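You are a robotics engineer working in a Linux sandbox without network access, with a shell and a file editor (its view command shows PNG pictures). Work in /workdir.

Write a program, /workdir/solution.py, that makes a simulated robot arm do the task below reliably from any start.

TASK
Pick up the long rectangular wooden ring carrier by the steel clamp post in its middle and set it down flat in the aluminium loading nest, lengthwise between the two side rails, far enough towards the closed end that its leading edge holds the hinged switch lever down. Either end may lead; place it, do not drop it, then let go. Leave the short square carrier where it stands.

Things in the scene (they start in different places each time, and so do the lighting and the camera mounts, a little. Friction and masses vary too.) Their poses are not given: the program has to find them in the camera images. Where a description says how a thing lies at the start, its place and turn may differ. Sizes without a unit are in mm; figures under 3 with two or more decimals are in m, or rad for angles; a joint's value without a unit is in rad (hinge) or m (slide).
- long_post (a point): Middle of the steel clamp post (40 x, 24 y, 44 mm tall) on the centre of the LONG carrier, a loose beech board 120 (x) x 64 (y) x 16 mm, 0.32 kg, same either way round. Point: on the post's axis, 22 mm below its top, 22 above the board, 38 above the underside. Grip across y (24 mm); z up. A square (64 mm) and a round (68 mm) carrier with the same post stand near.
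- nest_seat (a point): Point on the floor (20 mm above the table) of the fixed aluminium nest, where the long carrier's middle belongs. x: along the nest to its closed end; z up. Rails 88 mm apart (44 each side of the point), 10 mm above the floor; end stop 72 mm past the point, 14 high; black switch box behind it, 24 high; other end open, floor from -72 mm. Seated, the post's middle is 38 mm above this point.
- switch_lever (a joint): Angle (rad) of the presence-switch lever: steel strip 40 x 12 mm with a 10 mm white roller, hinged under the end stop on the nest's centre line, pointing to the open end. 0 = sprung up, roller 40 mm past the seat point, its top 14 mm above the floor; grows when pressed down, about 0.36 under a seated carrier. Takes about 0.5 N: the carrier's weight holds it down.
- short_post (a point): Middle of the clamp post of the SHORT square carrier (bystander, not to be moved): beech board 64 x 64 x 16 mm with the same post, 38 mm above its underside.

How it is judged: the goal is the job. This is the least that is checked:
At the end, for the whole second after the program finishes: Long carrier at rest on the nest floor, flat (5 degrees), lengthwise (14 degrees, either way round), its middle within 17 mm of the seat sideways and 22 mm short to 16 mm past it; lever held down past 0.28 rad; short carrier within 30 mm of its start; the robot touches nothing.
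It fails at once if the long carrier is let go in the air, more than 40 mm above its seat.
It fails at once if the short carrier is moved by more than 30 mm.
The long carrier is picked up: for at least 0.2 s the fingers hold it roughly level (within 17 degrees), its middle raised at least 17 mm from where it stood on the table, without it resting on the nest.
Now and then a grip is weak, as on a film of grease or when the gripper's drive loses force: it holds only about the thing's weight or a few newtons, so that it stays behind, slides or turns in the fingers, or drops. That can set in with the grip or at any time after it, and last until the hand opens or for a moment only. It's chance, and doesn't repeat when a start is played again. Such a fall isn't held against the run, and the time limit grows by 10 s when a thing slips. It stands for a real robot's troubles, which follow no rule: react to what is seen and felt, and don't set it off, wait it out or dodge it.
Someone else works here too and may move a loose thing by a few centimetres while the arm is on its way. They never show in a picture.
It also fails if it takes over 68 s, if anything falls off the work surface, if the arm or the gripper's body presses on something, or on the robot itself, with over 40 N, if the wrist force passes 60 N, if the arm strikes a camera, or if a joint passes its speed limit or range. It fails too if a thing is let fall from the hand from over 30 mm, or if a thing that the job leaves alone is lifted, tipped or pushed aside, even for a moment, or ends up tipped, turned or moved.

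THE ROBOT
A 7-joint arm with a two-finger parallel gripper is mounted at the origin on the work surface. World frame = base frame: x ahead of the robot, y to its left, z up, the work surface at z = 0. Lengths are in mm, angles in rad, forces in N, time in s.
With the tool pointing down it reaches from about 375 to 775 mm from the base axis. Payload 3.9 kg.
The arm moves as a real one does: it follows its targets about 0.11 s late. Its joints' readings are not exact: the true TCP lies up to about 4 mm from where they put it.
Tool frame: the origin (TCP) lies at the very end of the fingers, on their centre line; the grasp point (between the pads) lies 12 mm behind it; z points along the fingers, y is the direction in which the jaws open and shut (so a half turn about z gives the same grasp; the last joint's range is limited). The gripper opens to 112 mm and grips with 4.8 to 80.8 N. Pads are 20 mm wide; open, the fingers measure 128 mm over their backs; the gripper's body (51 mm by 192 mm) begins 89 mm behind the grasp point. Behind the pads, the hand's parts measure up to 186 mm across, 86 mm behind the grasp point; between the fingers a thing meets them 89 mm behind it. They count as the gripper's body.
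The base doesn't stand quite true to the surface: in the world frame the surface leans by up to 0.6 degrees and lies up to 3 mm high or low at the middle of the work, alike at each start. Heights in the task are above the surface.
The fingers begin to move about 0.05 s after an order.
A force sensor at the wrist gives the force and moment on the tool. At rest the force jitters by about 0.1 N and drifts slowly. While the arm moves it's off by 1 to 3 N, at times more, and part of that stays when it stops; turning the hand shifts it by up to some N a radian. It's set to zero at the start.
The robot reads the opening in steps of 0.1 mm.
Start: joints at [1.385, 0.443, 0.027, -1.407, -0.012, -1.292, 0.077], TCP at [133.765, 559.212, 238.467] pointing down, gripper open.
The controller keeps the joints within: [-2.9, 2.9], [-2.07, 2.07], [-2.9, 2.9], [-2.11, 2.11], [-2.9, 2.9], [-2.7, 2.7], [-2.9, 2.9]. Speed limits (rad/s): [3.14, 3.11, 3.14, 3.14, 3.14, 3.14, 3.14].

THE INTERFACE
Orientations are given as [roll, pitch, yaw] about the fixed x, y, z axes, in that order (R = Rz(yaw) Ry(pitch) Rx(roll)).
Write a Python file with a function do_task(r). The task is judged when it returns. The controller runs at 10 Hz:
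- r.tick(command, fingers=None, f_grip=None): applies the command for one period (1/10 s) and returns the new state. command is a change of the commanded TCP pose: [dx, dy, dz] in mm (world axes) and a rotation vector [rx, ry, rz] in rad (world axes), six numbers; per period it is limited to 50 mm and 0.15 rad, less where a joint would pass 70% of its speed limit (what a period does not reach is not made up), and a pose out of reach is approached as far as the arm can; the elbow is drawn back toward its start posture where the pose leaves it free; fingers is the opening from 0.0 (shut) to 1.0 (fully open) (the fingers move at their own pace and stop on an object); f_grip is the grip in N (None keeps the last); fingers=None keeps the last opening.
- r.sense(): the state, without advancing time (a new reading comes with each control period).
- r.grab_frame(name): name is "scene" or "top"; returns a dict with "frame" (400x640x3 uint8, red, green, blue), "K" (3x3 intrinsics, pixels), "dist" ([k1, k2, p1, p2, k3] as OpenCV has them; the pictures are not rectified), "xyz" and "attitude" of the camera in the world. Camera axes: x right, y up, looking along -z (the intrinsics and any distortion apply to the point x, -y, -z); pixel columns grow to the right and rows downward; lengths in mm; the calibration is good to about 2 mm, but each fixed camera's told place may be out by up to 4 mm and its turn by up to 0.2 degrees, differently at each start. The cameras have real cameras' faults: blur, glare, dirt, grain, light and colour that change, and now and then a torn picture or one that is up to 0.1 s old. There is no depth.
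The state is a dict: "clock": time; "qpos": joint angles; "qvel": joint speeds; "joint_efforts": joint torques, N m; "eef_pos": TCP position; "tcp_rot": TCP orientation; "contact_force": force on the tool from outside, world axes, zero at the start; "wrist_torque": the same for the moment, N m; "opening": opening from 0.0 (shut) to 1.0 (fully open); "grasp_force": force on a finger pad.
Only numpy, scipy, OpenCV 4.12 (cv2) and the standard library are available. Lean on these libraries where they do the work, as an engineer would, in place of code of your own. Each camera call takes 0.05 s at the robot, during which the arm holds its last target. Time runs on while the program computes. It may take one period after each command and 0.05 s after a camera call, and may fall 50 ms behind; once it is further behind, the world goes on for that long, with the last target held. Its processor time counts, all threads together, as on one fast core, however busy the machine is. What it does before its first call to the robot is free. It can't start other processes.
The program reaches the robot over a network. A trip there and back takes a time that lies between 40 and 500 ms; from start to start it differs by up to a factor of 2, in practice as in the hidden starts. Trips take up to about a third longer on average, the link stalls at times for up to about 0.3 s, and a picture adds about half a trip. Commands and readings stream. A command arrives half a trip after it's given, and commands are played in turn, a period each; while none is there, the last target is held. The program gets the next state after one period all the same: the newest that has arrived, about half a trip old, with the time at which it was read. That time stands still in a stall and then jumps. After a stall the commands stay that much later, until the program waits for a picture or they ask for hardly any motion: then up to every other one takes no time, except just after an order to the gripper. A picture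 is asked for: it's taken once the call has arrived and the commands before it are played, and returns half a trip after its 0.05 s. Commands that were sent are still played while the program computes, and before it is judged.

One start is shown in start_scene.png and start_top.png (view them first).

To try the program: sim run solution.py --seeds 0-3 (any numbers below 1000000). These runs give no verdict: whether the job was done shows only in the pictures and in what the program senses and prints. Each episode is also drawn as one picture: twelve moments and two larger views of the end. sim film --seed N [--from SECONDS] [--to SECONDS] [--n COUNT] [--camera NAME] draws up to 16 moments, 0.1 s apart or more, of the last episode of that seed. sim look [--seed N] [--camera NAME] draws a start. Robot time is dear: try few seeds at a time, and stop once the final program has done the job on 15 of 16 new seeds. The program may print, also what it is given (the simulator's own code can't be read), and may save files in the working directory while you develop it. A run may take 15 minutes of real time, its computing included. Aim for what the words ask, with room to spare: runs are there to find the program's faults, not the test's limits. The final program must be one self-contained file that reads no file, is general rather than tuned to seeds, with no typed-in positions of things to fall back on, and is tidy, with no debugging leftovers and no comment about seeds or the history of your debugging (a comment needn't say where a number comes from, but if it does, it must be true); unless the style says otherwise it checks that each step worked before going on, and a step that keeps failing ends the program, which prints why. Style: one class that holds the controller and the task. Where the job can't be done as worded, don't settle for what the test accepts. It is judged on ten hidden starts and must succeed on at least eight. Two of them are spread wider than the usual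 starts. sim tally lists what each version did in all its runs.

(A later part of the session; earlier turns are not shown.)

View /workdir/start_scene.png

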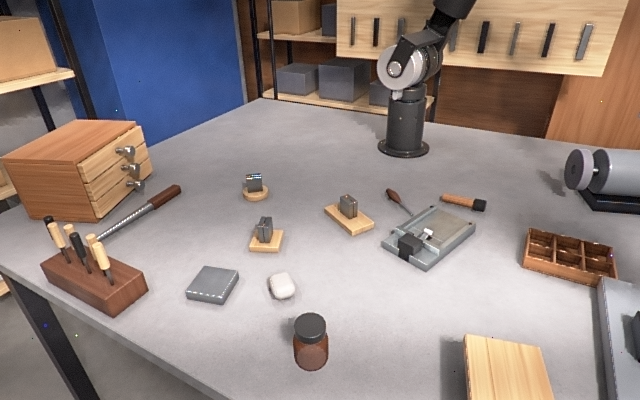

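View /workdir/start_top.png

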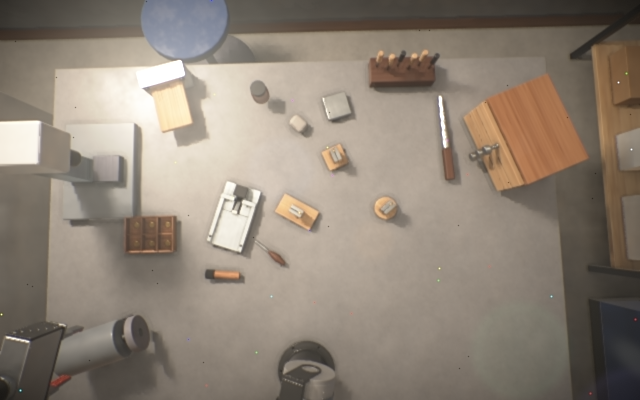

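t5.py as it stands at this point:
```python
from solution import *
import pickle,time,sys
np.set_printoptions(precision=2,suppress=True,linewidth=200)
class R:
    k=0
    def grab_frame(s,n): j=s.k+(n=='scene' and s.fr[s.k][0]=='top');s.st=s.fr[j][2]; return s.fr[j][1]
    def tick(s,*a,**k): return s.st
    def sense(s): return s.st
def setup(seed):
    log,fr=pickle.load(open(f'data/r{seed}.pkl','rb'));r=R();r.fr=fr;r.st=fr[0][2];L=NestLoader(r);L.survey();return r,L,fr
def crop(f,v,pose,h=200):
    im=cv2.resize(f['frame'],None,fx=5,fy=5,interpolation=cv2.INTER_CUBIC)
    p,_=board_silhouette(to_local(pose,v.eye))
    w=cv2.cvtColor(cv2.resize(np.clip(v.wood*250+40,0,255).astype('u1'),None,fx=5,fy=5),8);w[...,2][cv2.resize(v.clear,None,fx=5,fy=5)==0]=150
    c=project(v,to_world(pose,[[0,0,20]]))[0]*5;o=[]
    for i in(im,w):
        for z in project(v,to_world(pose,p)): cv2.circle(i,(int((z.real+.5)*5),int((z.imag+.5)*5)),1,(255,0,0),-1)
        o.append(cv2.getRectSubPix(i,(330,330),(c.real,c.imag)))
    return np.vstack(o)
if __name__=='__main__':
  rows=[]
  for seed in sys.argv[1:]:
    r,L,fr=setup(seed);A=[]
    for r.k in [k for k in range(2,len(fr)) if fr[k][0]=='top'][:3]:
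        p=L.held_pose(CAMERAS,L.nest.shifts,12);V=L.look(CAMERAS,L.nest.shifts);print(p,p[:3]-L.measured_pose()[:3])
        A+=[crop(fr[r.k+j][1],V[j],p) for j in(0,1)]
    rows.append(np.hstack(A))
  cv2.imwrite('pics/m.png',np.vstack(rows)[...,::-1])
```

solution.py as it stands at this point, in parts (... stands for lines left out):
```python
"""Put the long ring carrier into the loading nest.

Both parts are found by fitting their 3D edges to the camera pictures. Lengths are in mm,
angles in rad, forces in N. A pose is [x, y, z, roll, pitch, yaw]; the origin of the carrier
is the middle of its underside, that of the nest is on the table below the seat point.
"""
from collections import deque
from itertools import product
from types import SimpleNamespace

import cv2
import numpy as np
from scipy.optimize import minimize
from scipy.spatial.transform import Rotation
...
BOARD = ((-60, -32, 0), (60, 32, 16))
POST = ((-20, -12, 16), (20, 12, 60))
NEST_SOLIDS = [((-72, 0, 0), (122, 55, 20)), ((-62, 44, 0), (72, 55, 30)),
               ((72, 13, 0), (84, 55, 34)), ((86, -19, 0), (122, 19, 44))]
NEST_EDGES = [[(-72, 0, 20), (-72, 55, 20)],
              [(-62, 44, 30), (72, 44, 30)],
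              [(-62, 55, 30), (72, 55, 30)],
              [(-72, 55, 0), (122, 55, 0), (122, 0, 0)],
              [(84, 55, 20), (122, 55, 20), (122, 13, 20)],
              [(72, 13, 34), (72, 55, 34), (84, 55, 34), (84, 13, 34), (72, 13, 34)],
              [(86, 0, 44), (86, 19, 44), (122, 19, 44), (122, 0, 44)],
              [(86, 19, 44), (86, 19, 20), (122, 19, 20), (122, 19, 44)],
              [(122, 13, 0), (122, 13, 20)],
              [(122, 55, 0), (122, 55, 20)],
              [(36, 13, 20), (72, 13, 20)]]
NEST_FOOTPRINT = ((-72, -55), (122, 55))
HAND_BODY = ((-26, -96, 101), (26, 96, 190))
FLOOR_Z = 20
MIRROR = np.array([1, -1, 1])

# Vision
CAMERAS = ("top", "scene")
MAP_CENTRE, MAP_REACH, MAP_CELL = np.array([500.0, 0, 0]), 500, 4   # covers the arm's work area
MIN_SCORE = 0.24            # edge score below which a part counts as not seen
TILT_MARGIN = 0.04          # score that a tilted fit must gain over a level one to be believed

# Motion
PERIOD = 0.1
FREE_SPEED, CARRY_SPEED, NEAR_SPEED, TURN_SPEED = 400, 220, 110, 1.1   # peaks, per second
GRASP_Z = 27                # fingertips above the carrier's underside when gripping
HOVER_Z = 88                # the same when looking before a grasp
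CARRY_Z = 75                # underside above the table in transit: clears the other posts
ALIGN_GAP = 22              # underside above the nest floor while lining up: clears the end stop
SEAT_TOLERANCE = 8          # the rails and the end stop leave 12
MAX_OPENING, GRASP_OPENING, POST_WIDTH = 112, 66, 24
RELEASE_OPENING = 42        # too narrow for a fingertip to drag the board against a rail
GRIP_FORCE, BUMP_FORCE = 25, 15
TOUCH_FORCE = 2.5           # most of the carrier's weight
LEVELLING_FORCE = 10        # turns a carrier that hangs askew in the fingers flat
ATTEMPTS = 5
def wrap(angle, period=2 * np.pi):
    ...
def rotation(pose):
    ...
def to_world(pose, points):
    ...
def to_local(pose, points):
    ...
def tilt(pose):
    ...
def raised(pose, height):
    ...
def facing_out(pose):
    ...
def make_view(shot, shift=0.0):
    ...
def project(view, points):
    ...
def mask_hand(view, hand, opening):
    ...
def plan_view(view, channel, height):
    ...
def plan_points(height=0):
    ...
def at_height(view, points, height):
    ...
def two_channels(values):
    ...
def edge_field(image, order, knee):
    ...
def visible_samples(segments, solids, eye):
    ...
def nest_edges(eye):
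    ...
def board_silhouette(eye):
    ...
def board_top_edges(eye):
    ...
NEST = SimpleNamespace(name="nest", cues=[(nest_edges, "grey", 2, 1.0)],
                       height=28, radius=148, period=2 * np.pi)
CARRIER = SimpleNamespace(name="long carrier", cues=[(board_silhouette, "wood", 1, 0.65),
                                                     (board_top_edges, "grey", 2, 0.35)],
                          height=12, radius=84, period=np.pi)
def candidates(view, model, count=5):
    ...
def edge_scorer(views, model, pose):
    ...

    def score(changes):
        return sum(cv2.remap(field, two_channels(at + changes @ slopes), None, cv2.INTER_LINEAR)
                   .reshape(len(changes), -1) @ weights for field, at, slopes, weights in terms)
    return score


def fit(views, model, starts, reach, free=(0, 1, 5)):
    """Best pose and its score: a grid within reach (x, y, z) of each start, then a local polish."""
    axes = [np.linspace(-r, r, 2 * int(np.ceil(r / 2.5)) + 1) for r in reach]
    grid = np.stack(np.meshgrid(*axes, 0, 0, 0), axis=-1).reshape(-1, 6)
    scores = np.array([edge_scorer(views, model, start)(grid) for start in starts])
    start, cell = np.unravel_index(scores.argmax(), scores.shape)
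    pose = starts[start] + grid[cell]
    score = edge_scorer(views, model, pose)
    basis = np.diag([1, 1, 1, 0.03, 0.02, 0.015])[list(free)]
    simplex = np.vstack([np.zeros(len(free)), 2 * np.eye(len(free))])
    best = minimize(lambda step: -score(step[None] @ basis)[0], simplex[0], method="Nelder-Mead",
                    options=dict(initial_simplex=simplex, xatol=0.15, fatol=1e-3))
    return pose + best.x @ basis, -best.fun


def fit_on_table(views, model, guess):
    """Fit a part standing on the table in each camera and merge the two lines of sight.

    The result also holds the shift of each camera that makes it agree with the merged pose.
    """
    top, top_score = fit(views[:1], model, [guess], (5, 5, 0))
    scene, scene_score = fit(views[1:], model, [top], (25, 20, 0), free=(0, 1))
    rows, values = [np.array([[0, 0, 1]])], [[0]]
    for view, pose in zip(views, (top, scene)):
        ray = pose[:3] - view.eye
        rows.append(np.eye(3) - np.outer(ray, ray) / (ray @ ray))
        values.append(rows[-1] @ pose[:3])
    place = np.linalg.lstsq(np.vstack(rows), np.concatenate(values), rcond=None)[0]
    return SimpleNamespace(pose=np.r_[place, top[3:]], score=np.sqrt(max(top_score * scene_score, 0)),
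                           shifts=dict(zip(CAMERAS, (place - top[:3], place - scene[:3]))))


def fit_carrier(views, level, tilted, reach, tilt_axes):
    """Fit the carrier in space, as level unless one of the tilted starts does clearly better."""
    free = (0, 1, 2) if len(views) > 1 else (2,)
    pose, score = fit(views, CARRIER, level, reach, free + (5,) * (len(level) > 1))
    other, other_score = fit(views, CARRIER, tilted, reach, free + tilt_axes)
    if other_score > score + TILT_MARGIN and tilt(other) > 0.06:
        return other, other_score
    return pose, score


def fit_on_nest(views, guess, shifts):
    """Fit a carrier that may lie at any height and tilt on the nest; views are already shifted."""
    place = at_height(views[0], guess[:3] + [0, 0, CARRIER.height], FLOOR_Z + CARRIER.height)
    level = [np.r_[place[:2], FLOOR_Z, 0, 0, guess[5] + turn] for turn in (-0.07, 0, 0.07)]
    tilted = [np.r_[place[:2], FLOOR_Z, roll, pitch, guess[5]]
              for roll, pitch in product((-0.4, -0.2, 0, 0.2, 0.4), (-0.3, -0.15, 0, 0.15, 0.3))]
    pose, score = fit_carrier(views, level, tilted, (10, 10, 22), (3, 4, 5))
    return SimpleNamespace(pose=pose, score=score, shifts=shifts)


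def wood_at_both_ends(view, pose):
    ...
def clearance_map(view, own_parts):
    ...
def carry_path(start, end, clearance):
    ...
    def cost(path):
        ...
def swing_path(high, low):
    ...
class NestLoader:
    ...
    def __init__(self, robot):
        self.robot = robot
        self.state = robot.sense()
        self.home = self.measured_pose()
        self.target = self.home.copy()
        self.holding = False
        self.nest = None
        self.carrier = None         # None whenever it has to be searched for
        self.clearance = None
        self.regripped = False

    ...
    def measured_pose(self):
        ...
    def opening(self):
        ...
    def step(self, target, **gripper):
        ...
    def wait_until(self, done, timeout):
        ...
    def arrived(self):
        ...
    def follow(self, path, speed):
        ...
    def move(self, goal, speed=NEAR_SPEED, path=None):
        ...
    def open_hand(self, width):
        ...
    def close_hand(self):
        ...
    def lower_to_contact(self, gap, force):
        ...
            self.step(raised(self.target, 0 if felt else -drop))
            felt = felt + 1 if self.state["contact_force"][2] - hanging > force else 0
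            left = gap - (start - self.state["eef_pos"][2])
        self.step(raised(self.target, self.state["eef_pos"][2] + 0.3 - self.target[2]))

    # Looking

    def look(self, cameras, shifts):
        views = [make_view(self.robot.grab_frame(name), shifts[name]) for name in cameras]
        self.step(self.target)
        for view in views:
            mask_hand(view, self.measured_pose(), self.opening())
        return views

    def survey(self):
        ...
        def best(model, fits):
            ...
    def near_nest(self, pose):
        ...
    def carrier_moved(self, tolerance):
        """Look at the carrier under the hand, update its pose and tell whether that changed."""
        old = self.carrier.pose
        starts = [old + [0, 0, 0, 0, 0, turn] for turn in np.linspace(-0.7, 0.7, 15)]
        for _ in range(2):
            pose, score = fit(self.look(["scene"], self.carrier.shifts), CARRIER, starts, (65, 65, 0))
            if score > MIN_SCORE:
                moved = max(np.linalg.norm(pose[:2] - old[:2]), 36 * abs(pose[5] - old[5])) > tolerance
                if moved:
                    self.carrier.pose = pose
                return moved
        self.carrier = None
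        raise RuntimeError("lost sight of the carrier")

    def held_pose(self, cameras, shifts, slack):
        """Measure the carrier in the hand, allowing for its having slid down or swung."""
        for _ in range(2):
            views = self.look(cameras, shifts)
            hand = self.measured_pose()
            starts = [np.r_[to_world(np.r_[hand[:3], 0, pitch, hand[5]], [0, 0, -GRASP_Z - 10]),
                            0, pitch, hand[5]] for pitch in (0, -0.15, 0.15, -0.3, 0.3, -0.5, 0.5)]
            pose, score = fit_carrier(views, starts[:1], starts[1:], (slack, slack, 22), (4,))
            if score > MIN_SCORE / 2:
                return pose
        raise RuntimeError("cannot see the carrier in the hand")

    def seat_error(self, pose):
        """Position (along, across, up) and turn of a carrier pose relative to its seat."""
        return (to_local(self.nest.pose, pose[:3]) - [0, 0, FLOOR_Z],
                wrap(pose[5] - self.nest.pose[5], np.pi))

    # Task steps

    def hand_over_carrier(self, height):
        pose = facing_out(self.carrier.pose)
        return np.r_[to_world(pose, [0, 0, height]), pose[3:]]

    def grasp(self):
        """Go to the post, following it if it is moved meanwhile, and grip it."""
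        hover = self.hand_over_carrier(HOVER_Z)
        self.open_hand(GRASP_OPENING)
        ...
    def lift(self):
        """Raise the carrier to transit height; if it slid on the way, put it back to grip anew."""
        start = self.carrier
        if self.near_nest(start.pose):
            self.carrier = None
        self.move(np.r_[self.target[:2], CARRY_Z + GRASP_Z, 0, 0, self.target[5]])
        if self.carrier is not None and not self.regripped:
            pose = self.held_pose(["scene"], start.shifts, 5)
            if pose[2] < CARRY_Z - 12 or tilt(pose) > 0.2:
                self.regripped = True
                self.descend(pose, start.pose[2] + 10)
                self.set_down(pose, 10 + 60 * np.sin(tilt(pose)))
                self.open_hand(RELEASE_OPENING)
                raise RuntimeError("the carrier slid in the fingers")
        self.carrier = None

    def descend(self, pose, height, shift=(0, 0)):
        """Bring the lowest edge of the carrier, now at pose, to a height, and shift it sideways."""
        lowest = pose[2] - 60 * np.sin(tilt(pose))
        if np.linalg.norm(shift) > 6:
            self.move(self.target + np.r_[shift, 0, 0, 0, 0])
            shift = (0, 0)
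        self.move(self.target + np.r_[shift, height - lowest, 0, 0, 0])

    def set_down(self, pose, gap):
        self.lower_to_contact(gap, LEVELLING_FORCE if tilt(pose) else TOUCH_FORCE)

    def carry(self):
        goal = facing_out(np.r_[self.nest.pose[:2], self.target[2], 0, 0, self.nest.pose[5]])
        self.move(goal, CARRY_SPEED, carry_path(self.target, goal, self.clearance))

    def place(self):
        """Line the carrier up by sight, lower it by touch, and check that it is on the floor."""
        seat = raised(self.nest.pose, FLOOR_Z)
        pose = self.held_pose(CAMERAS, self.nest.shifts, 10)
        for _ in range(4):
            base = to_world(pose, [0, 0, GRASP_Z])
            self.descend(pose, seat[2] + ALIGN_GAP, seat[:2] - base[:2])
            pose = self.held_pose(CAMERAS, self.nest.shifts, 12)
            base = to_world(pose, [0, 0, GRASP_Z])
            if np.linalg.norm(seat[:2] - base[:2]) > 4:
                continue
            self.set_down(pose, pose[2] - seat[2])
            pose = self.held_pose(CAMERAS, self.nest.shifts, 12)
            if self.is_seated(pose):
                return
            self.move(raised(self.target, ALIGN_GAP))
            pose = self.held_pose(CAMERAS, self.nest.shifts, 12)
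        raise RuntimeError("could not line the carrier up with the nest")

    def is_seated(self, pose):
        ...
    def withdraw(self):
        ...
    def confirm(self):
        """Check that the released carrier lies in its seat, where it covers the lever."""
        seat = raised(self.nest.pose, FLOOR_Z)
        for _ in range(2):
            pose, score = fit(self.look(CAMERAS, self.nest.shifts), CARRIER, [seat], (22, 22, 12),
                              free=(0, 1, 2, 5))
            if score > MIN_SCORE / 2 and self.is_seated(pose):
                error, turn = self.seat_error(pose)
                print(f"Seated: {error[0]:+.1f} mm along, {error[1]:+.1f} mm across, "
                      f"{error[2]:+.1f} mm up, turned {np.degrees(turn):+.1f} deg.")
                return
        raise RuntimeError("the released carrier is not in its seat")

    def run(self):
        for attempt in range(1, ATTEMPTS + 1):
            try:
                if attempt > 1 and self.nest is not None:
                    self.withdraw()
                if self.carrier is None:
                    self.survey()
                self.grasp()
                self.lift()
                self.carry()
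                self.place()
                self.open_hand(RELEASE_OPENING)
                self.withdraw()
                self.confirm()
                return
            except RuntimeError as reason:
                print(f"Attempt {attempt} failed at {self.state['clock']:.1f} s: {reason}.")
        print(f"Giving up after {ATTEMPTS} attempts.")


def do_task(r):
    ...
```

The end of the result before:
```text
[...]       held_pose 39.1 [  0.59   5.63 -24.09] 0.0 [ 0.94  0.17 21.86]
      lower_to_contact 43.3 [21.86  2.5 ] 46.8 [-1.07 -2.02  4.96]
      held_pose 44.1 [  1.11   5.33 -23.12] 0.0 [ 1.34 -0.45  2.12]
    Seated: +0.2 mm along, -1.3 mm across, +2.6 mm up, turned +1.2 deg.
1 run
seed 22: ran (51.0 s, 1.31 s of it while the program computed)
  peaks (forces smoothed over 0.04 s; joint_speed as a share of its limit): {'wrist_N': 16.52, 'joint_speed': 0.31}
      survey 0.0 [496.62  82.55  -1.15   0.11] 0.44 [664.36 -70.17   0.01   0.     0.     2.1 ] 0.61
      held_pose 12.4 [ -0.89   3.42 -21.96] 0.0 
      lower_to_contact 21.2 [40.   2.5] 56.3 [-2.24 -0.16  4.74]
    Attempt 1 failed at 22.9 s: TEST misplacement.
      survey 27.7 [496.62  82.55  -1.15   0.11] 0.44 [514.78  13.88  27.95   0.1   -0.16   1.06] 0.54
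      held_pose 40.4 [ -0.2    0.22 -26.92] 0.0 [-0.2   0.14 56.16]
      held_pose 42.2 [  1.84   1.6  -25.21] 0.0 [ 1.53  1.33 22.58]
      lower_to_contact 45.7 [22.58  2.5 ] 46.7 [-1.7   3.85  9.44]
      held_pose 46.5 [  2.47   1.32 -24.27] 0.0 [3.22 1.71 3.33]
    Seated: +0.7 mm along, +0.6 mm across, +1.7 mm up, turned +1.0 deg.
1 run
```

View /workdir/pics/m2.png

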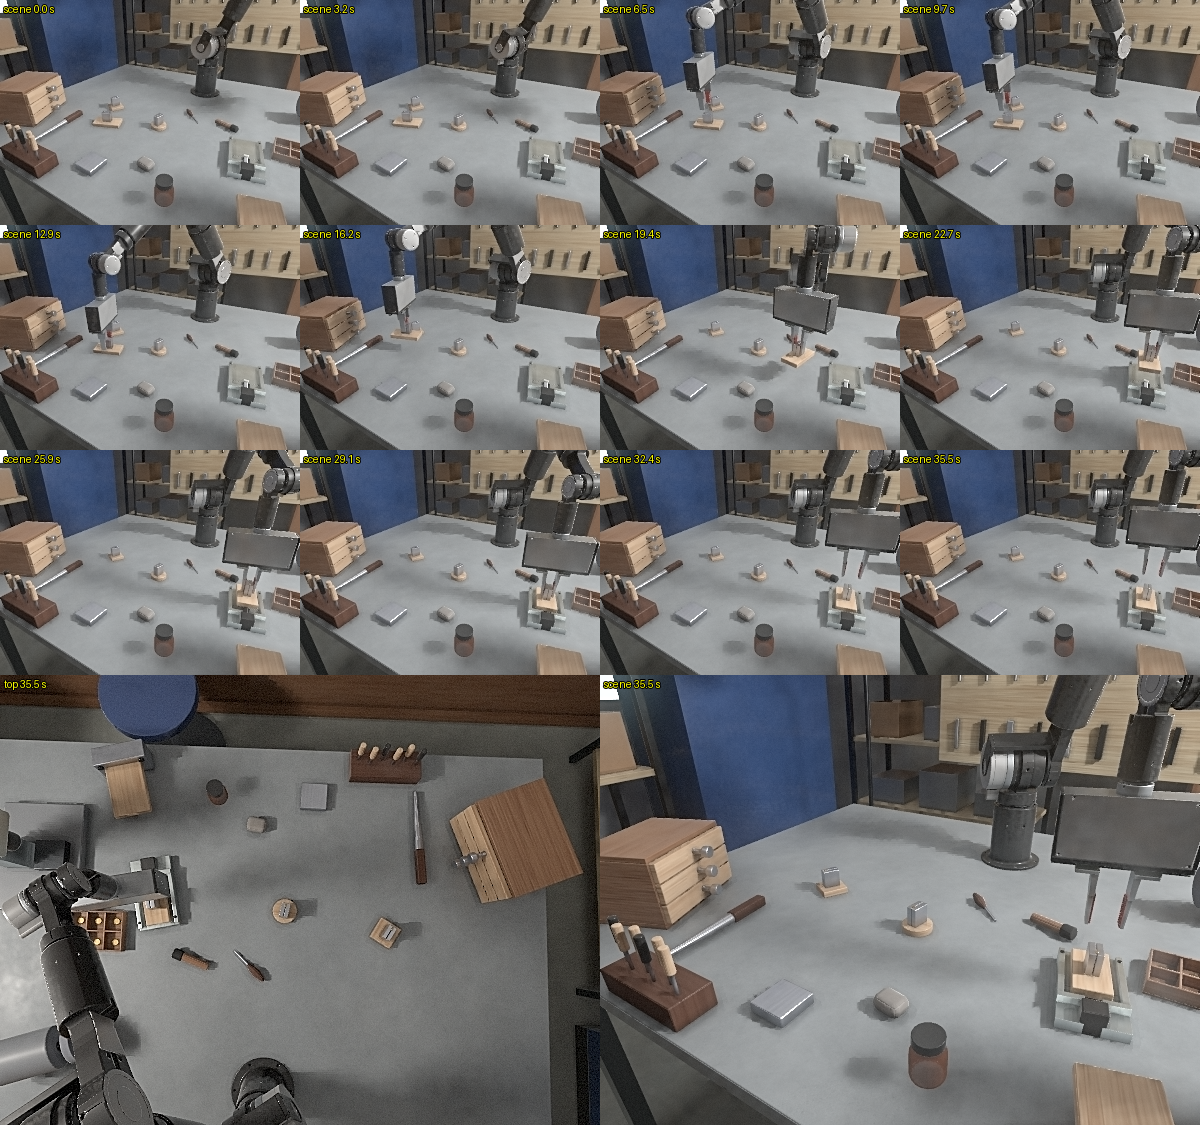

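```bash
cd /workdir; python3 - <<'E'
s=open('solution.py').read()
def rep(a,b):
    global s
    assert s.count(a)==1,a
    s=s.replace(a,b)
def block(a,b,new):
    global s
    i=s.index(a);j=s.index(b,i);s=s[:i]+new+s[j:]
block('def fit(views','def fit_on_table','''def fit(views, model, starts, reach, free=(0, 1, 5), pull=0.0):
    """Best pose and its score: a grid within reach (x, y, z) of each start, then a local polish.

    pull is a cost per square mm of sideways distance from the start, which decides the matter
    where the pictures do not.
    """
    axes = [np.linspace(-r, r, 2 * int(np.ceil(r / 2.5)) + 1) for r in reach]
    grid = np.stack(np.meshgrid(*axes, 0, 0, 0), axis=-1).reshape(-1, 6)
    scores = np.array([edge_scorer(views, model, start)(grid) for start in starts])
    scores = scores - pull * np.sum(grid[:, :2] ** 2, axis=1)
    start, cell = np.unravel_index(scores.argmax(), scores.shape)
    pose = starts[start] + grid[cell]
    score = edge_scorer(views, model, pose)
    basis = np.diag([1, 1, 1, 0.03, 0.02, 0.015])[list(free)]

    def cost(step):
        change = step @ basis
        return pull * np.sum((grid[cell] + change)[:2] ** 2) - score(change[None])[0]

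    simplex = np.vstack([np.zeros(len(free)), 2 * np.eye(len(free))])
    best = minimize(cost, simplex[0], method="Nelder-Mead",
                    options=dict(initial_simplex=simplex, xatol=0.15, fatol=1e-3))
    return pose + best.x @ basis, -best.fun


''')
rep('''    free = (0, 1, 2) if len(views) > 1 else (2,)
    pose, score = fit(views, CARRIER, level, reach, free + (5,) * (len(level) > 1))
    other, other_score = fit(views, CARRIER, tilted, reach, free + tilt_axes)
''','''    pose, score = fit(views, CARRIER, level, reach, (0, 1, 2), PULL)
    other, other_score = fit(views, CARRIER, tilted, reach, (0, 1, 2) + tilt_axes, PULL)
''')
rep('for turn in (-0.07, 0, 0.07)]','for turn in (-0.08, -0.04, 0, 0.04, 0.08)]')
rep('free=(0, 1, 2, 5))','free=(0, 1, 2, 5), pull=PULL)')
rep('\n# Motion','PULL = 2e-4                 # score per square mm that favours the expected place\n\n# Motion')
rep('def held_pose(self, cameras, shifts, slack)','def held_pose(self, cameras, shifts)')
rep('(slack, slack, 22)','(14, 14, 22)')
s=s.replace('start.shifts, 5)','start.shifts)').replace('self.nest.shifts, 10)','self.nest.shifts)').replace('self.nest.shifts, 12)','self.nest.shifts)')
open('solution.py','w').write(s)
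E
cat > t6.py <<'E'
from t5 import *
import solution as S
mh=S.mask_hand
for seed in (0,1,2,3,6,8,9,11,22):
    r,L,fr=setup(seed);ks=[k for k in range(2,len(fr)) if fr[k][0]=='top'][-4:-1]
    for r.k in ks:
        o=[]
        for blind,S.PULL in((0,0),(0,2e-4),(1,0),(1,2e-4),(1,4e-4)):
            def m(v,*a):
                mh(v,*a)
                if blind and v.eye[2]>900: v.clear[:]=0
            S.mask_hand=m
            try: p=L.held_pose(CAMERAS,L.nest.shifts);o.append(np.r_[to_local(L.measured_pose(),p[:3]),p[4]*10])
            except RuntimeError: o.append(np.full(4,np.nan))
        print(seed,o[0].round(1),*[(x-o[0]).round(0) for x in o[1:]])
E
python3 t6.py
```

```text
0 [  3.2   1.6 -21.9   0. ] [-0. -0.  0.  0.] [-15.  -8. -12.   0.] [-3. -1. -2.  0.] [-3. -1. -2.  0.]
0 [  2.3   1.6 -20.6   0. ] [0. 0. 0. 0.] [-6. -5. -6.  0.] [-1. -3. -2.  0.] [-1. -3. -2.  0.]
0 [  1.7   1.7 -21.5   0. ] [-0. -0. -0.  0.] [-6. -3. -5.  0.] [-3. -2. -3.  0.] [-2. -1. -2.  0.]
1 [  4.8   1.8 -24.8   0. ] [-1.  0. -0.  0.] [-16.   4.  -9.   0.] [-5.  1. -3.  0.] [-5.  1. -3.  0.]
1 [  2.9   2.3 -25.9   0. ] [-0.  0. -0.  0.] [-13.   3.  -8.   0.] [-2.  1. -2.  0.] [-3.  0. -2.  0.]
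1 [  5.1   2.2 -24.1   0. ] [-0. -0. -0.  0.] [-15.   4. -10.   0.] [-5.  1. -3.  0.] [-5.  1. -3.  0.]
2 [  4.5   4.2 -27.2   0. ] [-1. -1. -1.  0.] [-17.  -9. -12.   0.] [-6. -4. -5.  0.] [-6. -4. -4.  0.]
2 [  3.5   3.4 -27.3   0. ] [-0. -0. -0.  0.] [-14. -10. -12.   0.] [-5. -4. -5.  0.] [-4. -4. -5.  0.]
2 [  4.    5.1 -27.2   0. ] [-1. -1. -1.  0.] [-6. -3. -4.  0.] [-5. -4. -4.  0.] [-5. -4. -4.  0.]
3 [  5.1  -0.2 -22.5   0. ] [-1. -0. -0.  0.] [ 5. -0.  2.  0.] [-3. -1. -2.  0.] [-4. -1. -3.  0.]
3 [  4.3  -0.5 -23.6   0. ] [-0. -0.  0.  0.] [5. 0. 4. 0.] [-3. -0. -2.  0.] [-3. -0. -2.  0.]
3 [  4.6  -0.7 -22.6   0. ] [-0.  0. -0.  0.] [4. 0. 3. 0.] [-4. -0. -3.  0.] [-4. -0. -3.  0.]
6 [ -2.5   0.1 -24.7   0. ] [0. 0. 0. 0.] [-4. -1. -2.  0.] [2. 1. 2. 0.] [2. 1. 2. 0.]
6 [ -1.5  -0.5 -24.8   0. ] [ 1. -0. -0.  0.] [-0.  0.  0.  0.] [0. 0. 0. 0.] [1. 0. 1. 0.]
6 [ -0.4  -0.2 -23.8   0. ] [0. 0. 0. 0.] [-1. -0. -1.  0.] [1. 0. 0. 0.] [1. 0. 1. 0.]
8 [  2.6  -0.6 -24.8   0. ] [-1.  0. -1.  0.] [nan nan nan nan] [nan nan nan nan] [nan nan nan nan]
8 [ -1.2  -0.1 -27.6   0. ] [ 0.  0. -0.  0.] [nan nan nan nan] [nan nan nan nan] [nan nan nan nan]
8 [  0.6  -0.1 -27.    0. ] [-0.  0. -0.  0.] [0. 0. 0. 0.] [-0.  0. -0.  0.] [-1.  0. -0.  0.]
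9 [  2.8   0.  -23.6   0. ] [-1.  0. -1.  0.] [-6.  0. -3.  0.] [-3.  0. -2.  0.] [-2.  0. -2.  0.]
9 [  2.8   1.1 -24.1   0. ] [-0. -0.  0.  0.] [-14.   2. -10.   0.] [-4.  1. -2.  0.] [-4.  1. -2.  0.]
9 [  3.    0.4 -23.1   0. ] [-2.  0. -1.  0.] [-16.   2. -11.   0.] [-3.  1. -2.  0.] [-3.  0. -2.  0.]
11 [ -3.4  -0.7 -25.5   0. ] [2. 1. 1. 0.] [-9. -9. -6.  0.] [3. 1. 1. 0.] [2. 1. 1. 0.]
11 [ -4.2  -1.1 -26.    0. ] [0. 0. 0. 0.] [-6. -4. -5.  0.] [4. 1. 2. 0.] [4. 1. 2. 0.]
11 [ -2.7  -0.3 -24.4   0. ] [ 0. -0. -0.  0.] [-4. -2. -3.  0.] [1. 0. 1. 0.] [2. 1. 1. 0.]
22 [ -0.3   0.1 -27.1   0. ] [0. 0. 0. 0.] [-11.  -3.  -7.   0.] [0. 0. 1. 0.] [0. 0. 1. 0.]
22 [  1.9   1.6 -25.2   0. ] [-0. -0. -0.  0.] [1. 0. 1. 0.] [-1. -0. -1.  0.] [-2. -0. -1.  0.]
22 [  2.4   1.4 -24.3   0. ] [-0. -0. -0.  0.] [3. 1. 2. 0.] [-3. -1. -2.  0.] [-3. -1. -2.  0.]
```

```bash
cd /workdir; sed -i 's/L.nest.shifts,12)/L.nest.shifts)/;s/=="top"\]\[:3\]/X/;s/\]\[:3\]:/][-4:-1]:/' t5.py; python3 t5.py 8 22 9
```

View /workdir/pics/m.png

```text
[508.52 311.51  76.67   0.     0.     0.2 ] [  1.85  -0.08 -25.35]
[502.95 311.54  36.22   0.     0.     0.2 ] [ -1.14  -0.14 -27.84]
[504.25 311.42  18.92   0.     0.     0.2 ] [  0.54   0.03 -27.06]
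[496.42  82.61  74.98   0.     0.     0.11] [ -0.19   0.14 -26.87]
[497.93  83.99  41.38   0.     0.     0.11] [  1.52   1.72 -25.25]
[499.28  84.45  21.94   0.     0.     0.11] [  2.     1.5  -24.49]
[485.64 303.43  78.14   0.     0.     0.19] [  1.82   0.46 -24.24]
[482.68 303.04  41.4    0.     0.     0.19] [  2.54   1.5  -23.83]
[481.6  302.75  19.07   0.     0.     0.19] [  1.25   0.93 -24.46]
```

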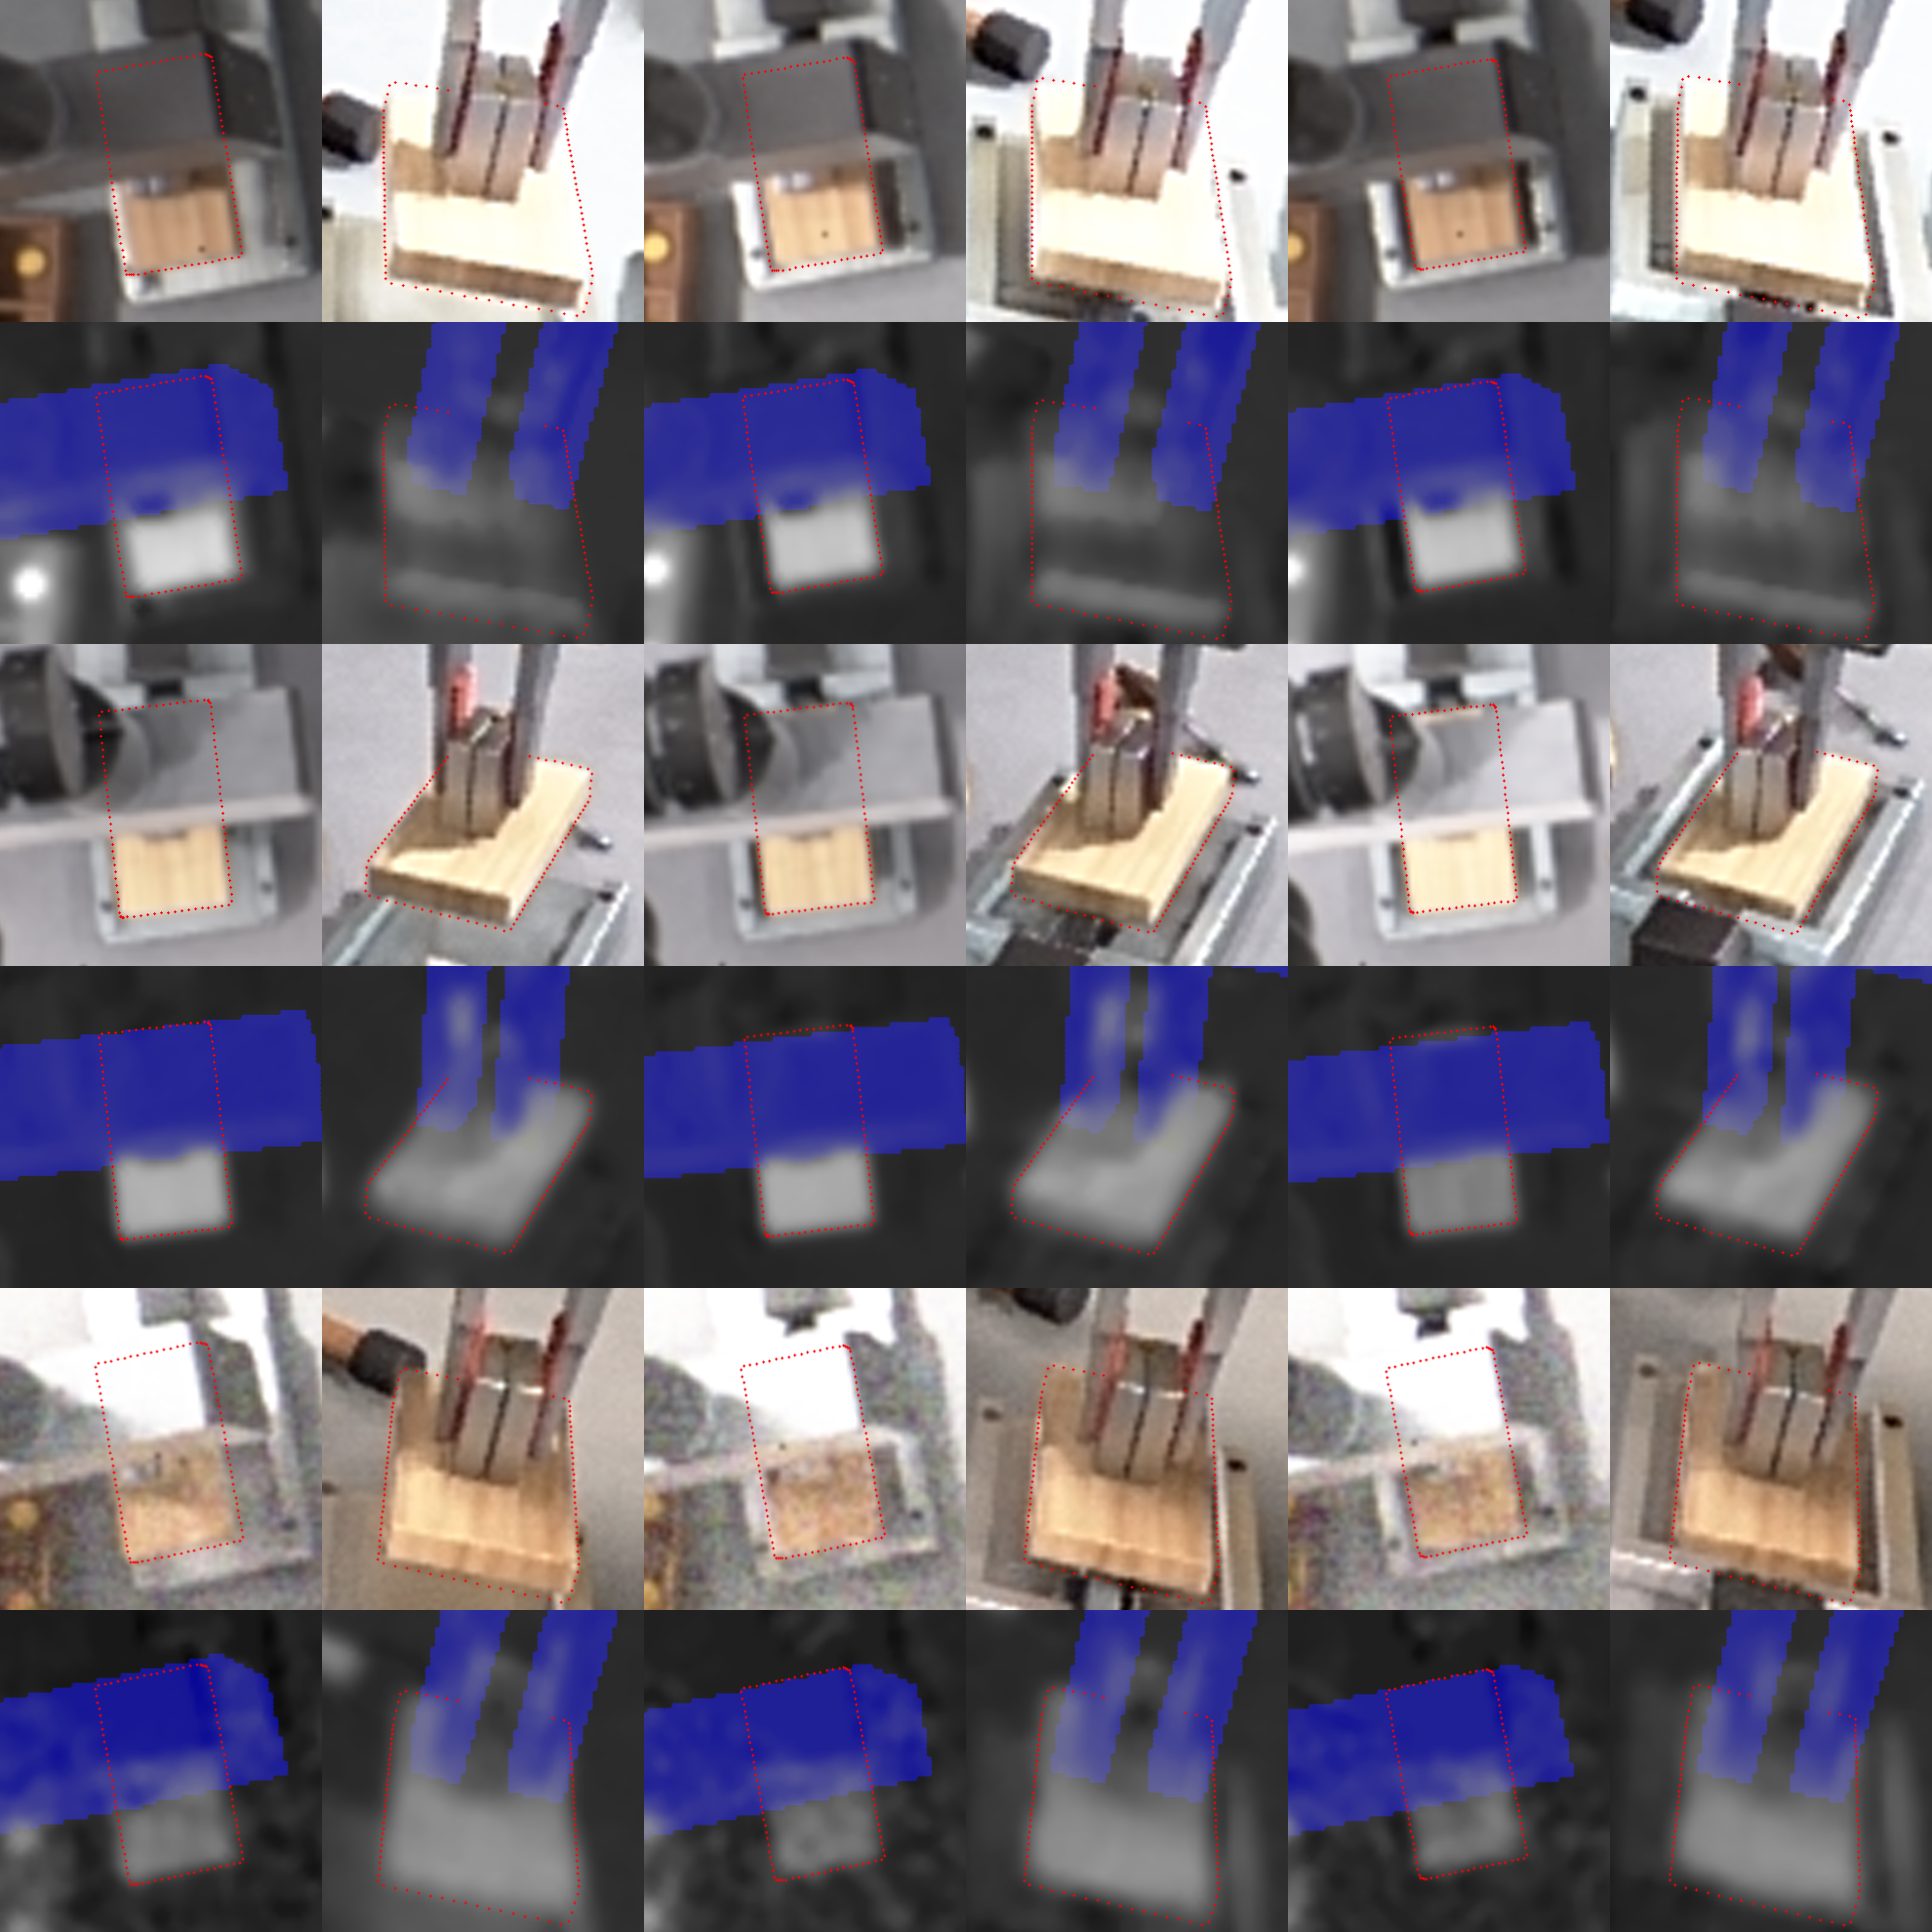

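```bash
cd /workdir; python3 - <<'E'
s=open('solution.py').read()
def rep(a,b,n=1):
    global s
    assert s.count(a)==n,a
    s=s.replace(a,b)
rep('TILT_MARGIN =','MIN_COVERED_SCORE = 0.1     # the same when the hand covers some of it\nTILT_MARGIN =')
rep('score > MIN_SCORE / 2','score > MIN_COVERED_SCORE',2)
rep('''            pose, score = fit(self.look(["scene"], self.carrier.shifts), CARRIER, starts, (65, 65, 0))
            if score > MIN_SCORE:
''','''            views = self.look(["scene"], self.carrier.shifts)
            pose, score = fit(views, CARRIER, starts, (65, 65, 0), pull=PULL / 10)
            if score > MIN_COVERED_SCORE:
''')
rep('''        print(f"Giving up after {ATTEMPTS} attempts.")''','''        print(f"Giving up after {ATTEMPTS} attempts.")
        if self.holding:
            with suppress(RuntimeError):
                self.withdraw()''')
rep('from itertools','from contextlib import suppress\nfrom itertools')
rep('''    def set_down(self, pose, gap):
''','''    def set_down(self, pose, gap):
        """Touch down lightly, or firmly enough to level a carrier that was seen to hang askew."""
''')
rep('''    def hand_over_carrier(self, height):
''','''    def hand_over_carrier(self, height):
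        """The hand pose on the post's axis, with the fingertips at a height above the underside."""
''')
rep('''        self.regripped = False
''','''        self.regripped = False      # a slide is put back once; after that place() allows for it
''')
rep('''        self.nest = None
''','''        self.nest = None            # fits: pose, score and camera shifts
''')
rep('''    def look(self, cameras, shifts):
''','''    def look(self, cameras, shifts):
        """Take pictures with the arm at rest, and blank out the hand in them."""
''')
open('solution.py','w').write(s)
E
awk 'length>102{print FILENAME":"FNR}' solution.py; sed -n '1,62p;/^class NestLoader/,$p' solution.py; python3 t5.py 8
```

```text
solution.py:310
solution.py:419
solution.py:515
"""Put the long ring carrier into the loading nest.

Both parts are found by fitting their 3D edges to the camera pictures. Lengths are in mm,
angles in rad, forces in N. A pose is [x, y, z, roll, pitch, yaw]; the origin of the carrier
is the middle of its underside, that of the nest is on the table below the seat point.
"""
from collections import deque
from contextlib import suppress
from itertools import product
from types import SimpleNamespace

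import cv2
import numpy as np
from scipy.optimize import minimize
from scipy.spatial.transform import Rotation

cv2.setNumThreads(1)

# Geometry: solids as (low corner, high corner), edges as polylines; the nest is mirrored in y.
BOARD = ((-60, -32, 0), (60, 32, 16))
POST = ((-20, -12, 16), (20, 12, 60))
NEST_SOLIDS = [((-72, 0, 0), (122, 55, 20)), ((-62, 44, 0), (72, 55, 30)),
               ((72, 13, 0), (84, 55, 34)), ((86, -19, 0), (122, 19, 44))]
NEST_EDGES = [[(-72, 0, 20), (-72, 55, 20)],
              [(-62, 44, 30), (72, 44, 30)],
              [(-62, 55, 30), (72, 55, 30)],
              [(-72, 55, 0), (122, 55, 0), (122, 0, 0)],
              [(84, 55, 20), (122, 55, 20), (122, 13, 20)],
              [(72, 13, 34), (72, 55, 34), (84, 55, 34), (84, 13, 34), (72, 13, 34)],
              [(86, 0, 44), (86, 19, 44), (122, 19, 44), (122, 0, 44)],
              [(86, 19, 44), (86, 19, 20), (122, 19, 20), (122, 19, 44)],
              [(122, 13, 0), (122, 13, 20)],
              [(122, 55, 0), (122, 55, 20)],
              [(36, 13, 20), (72, 13, 20)]]
NEST_FOOTPRINT = ((-72, -55), (122, 55))
HAND_BODY = ((-26, -96, 101), (26, 96, 190))
FLOOR_Z = 20
MIRROR = np.array([1, -1, 1])

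# Vision
CAMERAS = ("top", "scene")
MAP_CENTRE, MAP_REACH, MAP_CELL = np.array([500.0, 0, 0]), 500, 4   # covers the arm's work area
MIN_SCORE = 0.24            # edge score below which a part counts as not seen
MIN_COVERED_SCORE = 0.1     # the same when the hand covers some of it
TILT_MARGIN = 0.04          # score that a tilted fit must gain over a level one to be believed
PULL = 2e-4                 # score per square mm that favours the expected place

# Motion
PERIOD = 0.1
FREE_SPEED, CARRY_SPEED, NEAR_SPEED, TURN_SPEED = 400, 220, 110, 1.1   # peaks, per second
GRASP_Z = 27                # fingertips above the carrier's underside when gripping
HOVER_Z = 88                # the same when looking before a grasp
CARRY_Z = 75                # underside above the table in transit: clears the other posts
ALIGN_GAP = 22              # underside above the nest floor while lining up: clears the end stop
SEAT_TOLERANCE = 8          # the rails and the end stop leave 12
MAX_OPENING, GRASP_OPENING, POST_WIDTH = 112, 66, 24
RELEASE_OPENING = 42        # too narrow for a fingertip to drag the board against a rail
GRIP_FORCE, BUMP_FORCE = 25, 15
TOUCH_FORCE = 2.5           # most of the carrier's weight
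LEVELLING_FORCE = 10        # turns a carrier that hangs askew in the fingers flat
ATTEMPTS = 5

class NestLoader:
    """Arm controller and task. Hand poses have zero roll and pitch with the fingers down.

    A step that did not work raises RuntimeError with the reason; run() then starts a new attempt.
    """

    def __init__(self, robot):
        self.robot = robot
        self.state = robot.sense()
        self.home = self.measured_pose()
        self.target = self.home.copy()
        self.holding = False
        self.nest = None            # fits: pose, score and camera shifts
        self.carrier = None         # None whenever it has to be searched for
        self.clearance = None
        self.regripped = False      # a slide is put back once; after that place() allows for it

    # Arm and gripper

    def measured_pose(self):
        upright = Rotation.from_euler("xyz", self.state["tcp_rot"]) * Rotation.from_euler("x", np.pi)
        return np.r_[self.state["eef_pos"], upright.as_euler("xyz")]

    def opening(self):
        return self.state["opening"] * MAX_OPENING

    def step(self, target, **gripper):
        """Command a hand pose for one period, watching the grip."""
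        turn = Rotation.from_matrix(rotation(target) @ rotation(self.target).T).as_rotvec()
        self.state = self.robot.tick(np.r_[target[:3] - self.target[:3], turn], **gripper)
        self.target = np.array(target)
        if self.holding and self.opening() < POST_WIDTH - 8:
            self.holding = False
            raise RuntimeError("the carrier slipped out of the fingers")

    def wait_until(self, done, timeout):
        deadline = self.state["clock"] + timeout
        while not done() and self.state["clock"] < deadline:
            self.step(self.target)
        return done()

    def arrived(self):
        error = self.measured_pose() - self.target
        return (np.linalg.norm(error[:3]) < 2 and np.abs(wrap(error[3:])).max() < 0.015
                and np.abs(self.state["qvel"]).max() < 0.06)

    def follow(self, path, speed):
        """Run along a list of poses with a smooth start and stop; back off from any bump."""
        steps = np.diff(path, axis=0)
        times = np.r_[0, np.cumsum(np.maximum(np.linalg.norm(steps[:, :3], axis=1) / speed,
                                              np.linalg.norm(steps[:, 3:], axis=1) / TURN_SPEED))]
        u = np.linspace(0, 1, int(1.5 * times[-1] / PERIOD) + 4)[1:]
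        recent = deque([self.state["contact_force"]], maxlen=4)     # the zero drifts as the hand turns
        for t in times[-1] * u * u * (3 - 2 * u):
            self.step(np.array([np.interp(t, times, column) for column in np.transpose(path)]))
            recent.append(self.state["contact_force"])
            if np.linalg.norm(recent[-1] - recent[0]) > BUMP_FORCE:
                self.step(np.r_[self.state["eef_pos"], self.target[3:]])
                raise RuntimeError("the hand bumped into something")
        return self.wait_until(self.arrived, 2.0)

    def move(self, goal, speed=NEAR_SPEED, path=None):
        """Move to a hand pose, in a line unless a path is given, and check that it got there."""
        if self.follow([self.target, goal] if path is None else path, speed):
            return
        here = self.measured_pose()
        self.target = np.r_[here[:3], goal[3:] + wrap(here[3:] - goal[3:])]
        if not self.follow([self.target, goal], NEAR_SPEED):
            raise RuntimeError("the arm did not reach its target")

    def open_hand(self, width):
        self.holding = False
        self.step(self.target, fingers=width / MAX_OPENING, f_grip=GRIP_FORCE)
        if not self.wait_until(lambda: self.opening() > width - 4, 2.5):
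            raise RuntimeError("the fingers did not open")

    def close_hand(self):
        self.step(self.target, fingers=0.0, f_grip=GRIP_FORCE)
        self.holding = self.wait_until(lambda: self.state["grasp_force"] > GRIP_FORCE / 2
                                       and abs(self.opening() - POST_WIDTH) < 3, 2.0)
        if not self.holding:
            raise RuntimeError(f"no firm grip on the post (opening {self.opening():.0f} mm, "
                               f"{self.state['grasp_force']:.0f} N)")

    def lower_to_contact(self, gap, force):
        """Lower the load until it is felt to rest, at most a little past the gap, then ease off.

        The target never leads the measured height by much, which bounds the contact force
        however late the readings come.
        """
        start, hanging = self.state["eef_pos"][2], self.state["contact_force"][2]
        deadline = self.state["clock"] + 10 + gap / 2
        felt, left = 0, gap
        while felt < 2 and left > -9 and self.state["clock"] < deadline:
            lead = 3.0 if left > 3 else 1.8
            drop = np.clip(self.target[2] - (self.state["eef_pos"][2] - lead), 0, 1.2)
            self.step(raised(self.target, 0 if felt else -drop))
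            felt = felt + 1 if self.state["contact_force"][2] - hanging > force else 0
            left = gap - (start - self.state["eef_pos"][2])
        self.step(raised(self.target, self.state["eef_pos"][2] + 0.3 - self.target[2]))

    # Looking

    def look(self, cameras, shifts):
        """Take pictures with the arm at rest, and blank out the hand in them."""
        views = [make_view(self.robot.grab_frame(name), shifts[name]) for name in cameras]
        self.step(self.target)
        for view in views:
            mask_hand(view, self.measured_pose(), self.opening())
        return views

    def survey(self):
        """With the arm out of the way, find the nest, the long carrier and what else is about."""
        if np.linalg.norm(self.target - self.home) > 1:
            self.move(self.home, FREE_SPEED, swing_path(self.home, self.target)[::-1])
        shots = [self.robot.grab_frame(name) for name in CAMERAS]
        views = [make_view(shot) for shot in shots]

        def best(model, fits):
            found = max(fits, key=lambda f: f.score)
            if found.score < MIN_SCORE:
                raise RuntimeError(f"cannot find the {model.name} standing upright")
            return found

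        if self.nest is None:
            self.nest = best(NEST, [fit_on_table(views, NEST, g) for g in candidates(views[0], NEST)])
        shifts = self.nest.shifts
        shifted = [make_view(shot, shifts[name]) for name, shot in zip(CAMERAS, shots)]
        fits = [fit_on_nest(shifted, guess, shifts) if self.near_nest(guess)
                else fit_on_table(views, CARRIER, guess) for guess in candidates(views[0], CARRIER)]
        for found in fits:
            found.score *= wood_at_both_ends(views[0], found.pose)
        self.carrier = best(CARRIER, fits)
        self.clearance = clearance_map(views[0], [(self.carrier.pose, BOARD, 25),
                                                  (self.nest.pose, NEST_FOOTPRINT, 55)])

    def near_nest(self, pose):
        x, y, _ = to_local(self.nest.pose, pose[:3])
        return -130 < x < 180 and abs(y) < 110

    def carrier_moved(self, tolerance):
        """Look at the carrier under the hand, update its pose and tell whether that changed."""
        old = self.carrier.pose
        starts = [old + [0, 0, 0, 0, 0, turn] for turn in np.linspace(-0.7, 0.7, 15)]
        for _ in range(2):
            views = self.look(["scene"], self.carrier.shifts)
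            pose, score = fit(views, CARRIER, starts, (65, 65, 0), pull=PULL / 10)
            if score > MIN_COVERED_SCORE:
                moved = max(np.linalg.norm(pose[:2] - old[:2]), 36 * abs(pose[5] - old[5])) > tolerance
                if moved:
                    self.carrier.pose = pose
                return moved
        self.carrier = None
        raise RuntimeError("lost sight of the carrier")

    def held_pose(self, cameras, shifts):
        """Measure the carrier in the hand, allowing for its having slid down or swung."""
        for _ in range(2):
            views = self.look(cameras, shifts)
            hand = self.measured_pose()
            starts = [np.r_[to_world(np.r_[hand[:3], 0, pitch, hand[5]], [0, 0, -GRASP_Z - 10]),
                            0, pitch, hand[5]] for pitch in (0, -0.15, 0.15, -0.3, 0.3, -0.5, 0.5)]
            pose, score = fit_carrier(views, starts[:1], starts[1:], (14, 14, 22), (4,))
            if score > MIN_COVERED_SCORE:
                return pose
        raise RuntimeError("cannot see the carrier in the hand")

    def seat_error(self, pose):
        """Position (along, across, up) and turn of a carrier pose relative to its seat."""
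        return (to_local(self.nest.pose, pose[:3]) - [0, 0, FLOOR_Z],
                wrap(pose[5] - self.nest.pose[5], np.pi))

    # Task steps

    def hand_over_carrier(self, height):
        """The hand pose on the post's axis, with the fingertips at a height above the underside."""
        pose = facing_out(self.carrier.pose)
        return np.r_[to_world(pose, [0, 0, height]), pose[3:]]

    def grasp(self):
        """Go to the post, following it if it is moved meanwhile, and grip it."""
        hover = self.hand_over_carrier(HOVER_Z)
        self.open_hand(GRASP_OPENING)
        if np.linalg.norm(self.target - self.home) < 1:
            self.move(hover, FREE_SPEED, swing_path(self.target, hover))
        for _ in range(6):
            self.carrier_moved(4)
            hover = self.hand_over_carrier(HOVER_Z)
            if np.allclose(self.target, hover, atol=0.01):
                self.move(self.hand_over_carrier(GRASP_Z))
                if not self.carrier_moved(9):
                    self.close_hand()
                    return
            self.move(hover)
        raise RuntimeError("the carrier keeps moving")

    def lift(self):
        """Raise the carrier to transit height; if it slid on the way, put it back to grip anew."""
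        start = self.carrier
        if self.near_nest(start.pose):
            self.carrier = None
        self.move(np.r_[self.target[:2], CARRY_Z + GRASP_Z, 0, 0, self.target[5]])
        if self.carrier is not None and not self.regripped:
            pose = self.held_pose(["scene"], start.shifts)
            if pose[2] < CARRY_Z - 12 or tilt(pose) > 0.2:
                self.regripped = True
                self.descend(pose, start.pose[2] + 10)
                self.set_down(pose, 10 + 60 * np.sin(tilt(pose)))
                self.open_hand(RELEASE_OPENING)
                raise RuntimeError("the carrier slid in the fingers")
        self.carrier = None

    def descend(self, pose, height, shift=(0, 0)):
        """Bring the lowest edge of the carrier, now at pose, to a height, and shift it sideways."""
        lowest = pose[2] - 60 * np.sin(tilt(pose))
        if np.linalg.norm(shift) > 6:
            self.move(self.target + np.r_[shift, 0, 0, 0, 0])
            shift = (0, 0)
        self.move(self.target + np.r_[shift, height - lowest, 0, 0, 0])

    def set_down(self, pose, gap):
        """Touch down lightly, or firmly enough to level a carrier that was seen to hang askew."""
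        self.lower_to_contact(gap, LEVELLING_FORCE if tilt(pose) else TOUCH_FORCE)

    def carry(self):
        goal = facing_out(np.r_[self.nest.pose[:2], self.target[2], 0, 0, self.nest.pose[5]])
        self.move(goal, CARRY_SPEED, carry_path(self.target, goal, self.clearance))

    def place(self):
        """Line the carrier up by sight, lower it by touch, and check that it is on the floor."""
        seat = raised(self.nest.pose, FLOOR_Z)
        pose = self.held_pose(CAMERAS, self.nest.shifts)
        for _ in range(4):
            base = to_world(pose, [0, 0, GRASP_Z])
            self.descend(pose, seat[2] + ALIGN_GAP, seat[:2] - base[:2])
            pose = self.held_pose(CAMERAS, self.nest.shifts)
            base = to_world(pose, [0, 0, GRASP_Z])
            if np.linalg.norm(seat[:2] - base[:2]) > 4:
                continue
            self.set_down(pose, pose[2] - seat[2])
            pose = self.held_pose(CAMERAS, self.nest.shifts)
            if self.is_seated(pose):
                return
            self.move(raised(self.target, ALIGN_GAP))
            pose = self.held_pose(CAMERAS, self.nest.shifts)
        raise RuntimeError("could not line the carrier up with the nest")

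    def is_seated(self, pose):
        error, turn = self.seat_error(pose)
        return (np.abs(error[:2]).max() < SEAT_TOLERANCE and error[2] < 8
                and abs(turn) < 0.12 and tilt(pose) < 0.15)

    def withdraw(self):
        """Leave the carrier on whatever is under it and raise the empty hand clear."""
        if self.holding:
            self.lower_to_contact(self.target[2] - GRASP_Z, TOUCH_FORCE)
        self.open_hand(RELEASE_OPENING)
        height = HOVER_Z + (2 * FLOOR_Z if self.near_nest(self.target) else 0)
        self.move(np.r_[self.target[:2], max(height, self.target[2]), 0, 0, self.target[5]])

    def confirm(self):
        """Check that the released carrier lies in its seat, where it covers the lever."""
        seat = raised(self.nest.pose, FLOOR_Z)
        for _ in range(2):
            pose, score = fit(self.look(CAMERAS, self.nest.shifts), CARRIER, [seat], (22, 22, 12),
                              free=(0, 1, 2, 5), pull=PULL)
            if score > MIN_COVERED_SCORE and self.is_seated(pose):
                error, turn = self.seat_error(pose)
                print(f"Seated: {error[0]:+.1f} mm along, {error[1]:+.1f} mm across, "
                      f"{error[2]:+.1f} mm up, turned {np.degrees(turn):+.1f} deg.")
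                return
        raise RuntimeError("the released carrier is not in its seat")

    def run(self):
        for attempt in range(1, ATTEMPTS + 1):
            try:
                if attempt > 1 and self.nest is not None:
                    self.withdraw()
                if self.carrier is None:
                    self.survey()
                self.grasp()
                self.lift()
                self.carry()
                self.place()
                self.open_hand(RELEASE_OPENING)
                self.withdraw()
                self.confirm()
                return
            except RuntimeError as reason:
                print(f"Attempt {attempt} failed at {self.state['clock']:.1f} s: {reason}.")
        print(f"Giving up after {ATTEMPTS} attempts.")
        if self.holding:
            with suppress(RuntimeError):
                self.withdraw()


def do_task(r):
    NestLoader(r).run()
[508.52 311.51  76.67   0.     0.     0.2 ] [  1.85  -0.08 -25.35]
[502.95 311.54  36.22   0.     0.     0.2 ] [ -1.14  -0.14 -27.84]
[504.25 311.42  18.92   0.     0.     0.2 ] [  0.54   0.03 -27.06]
```

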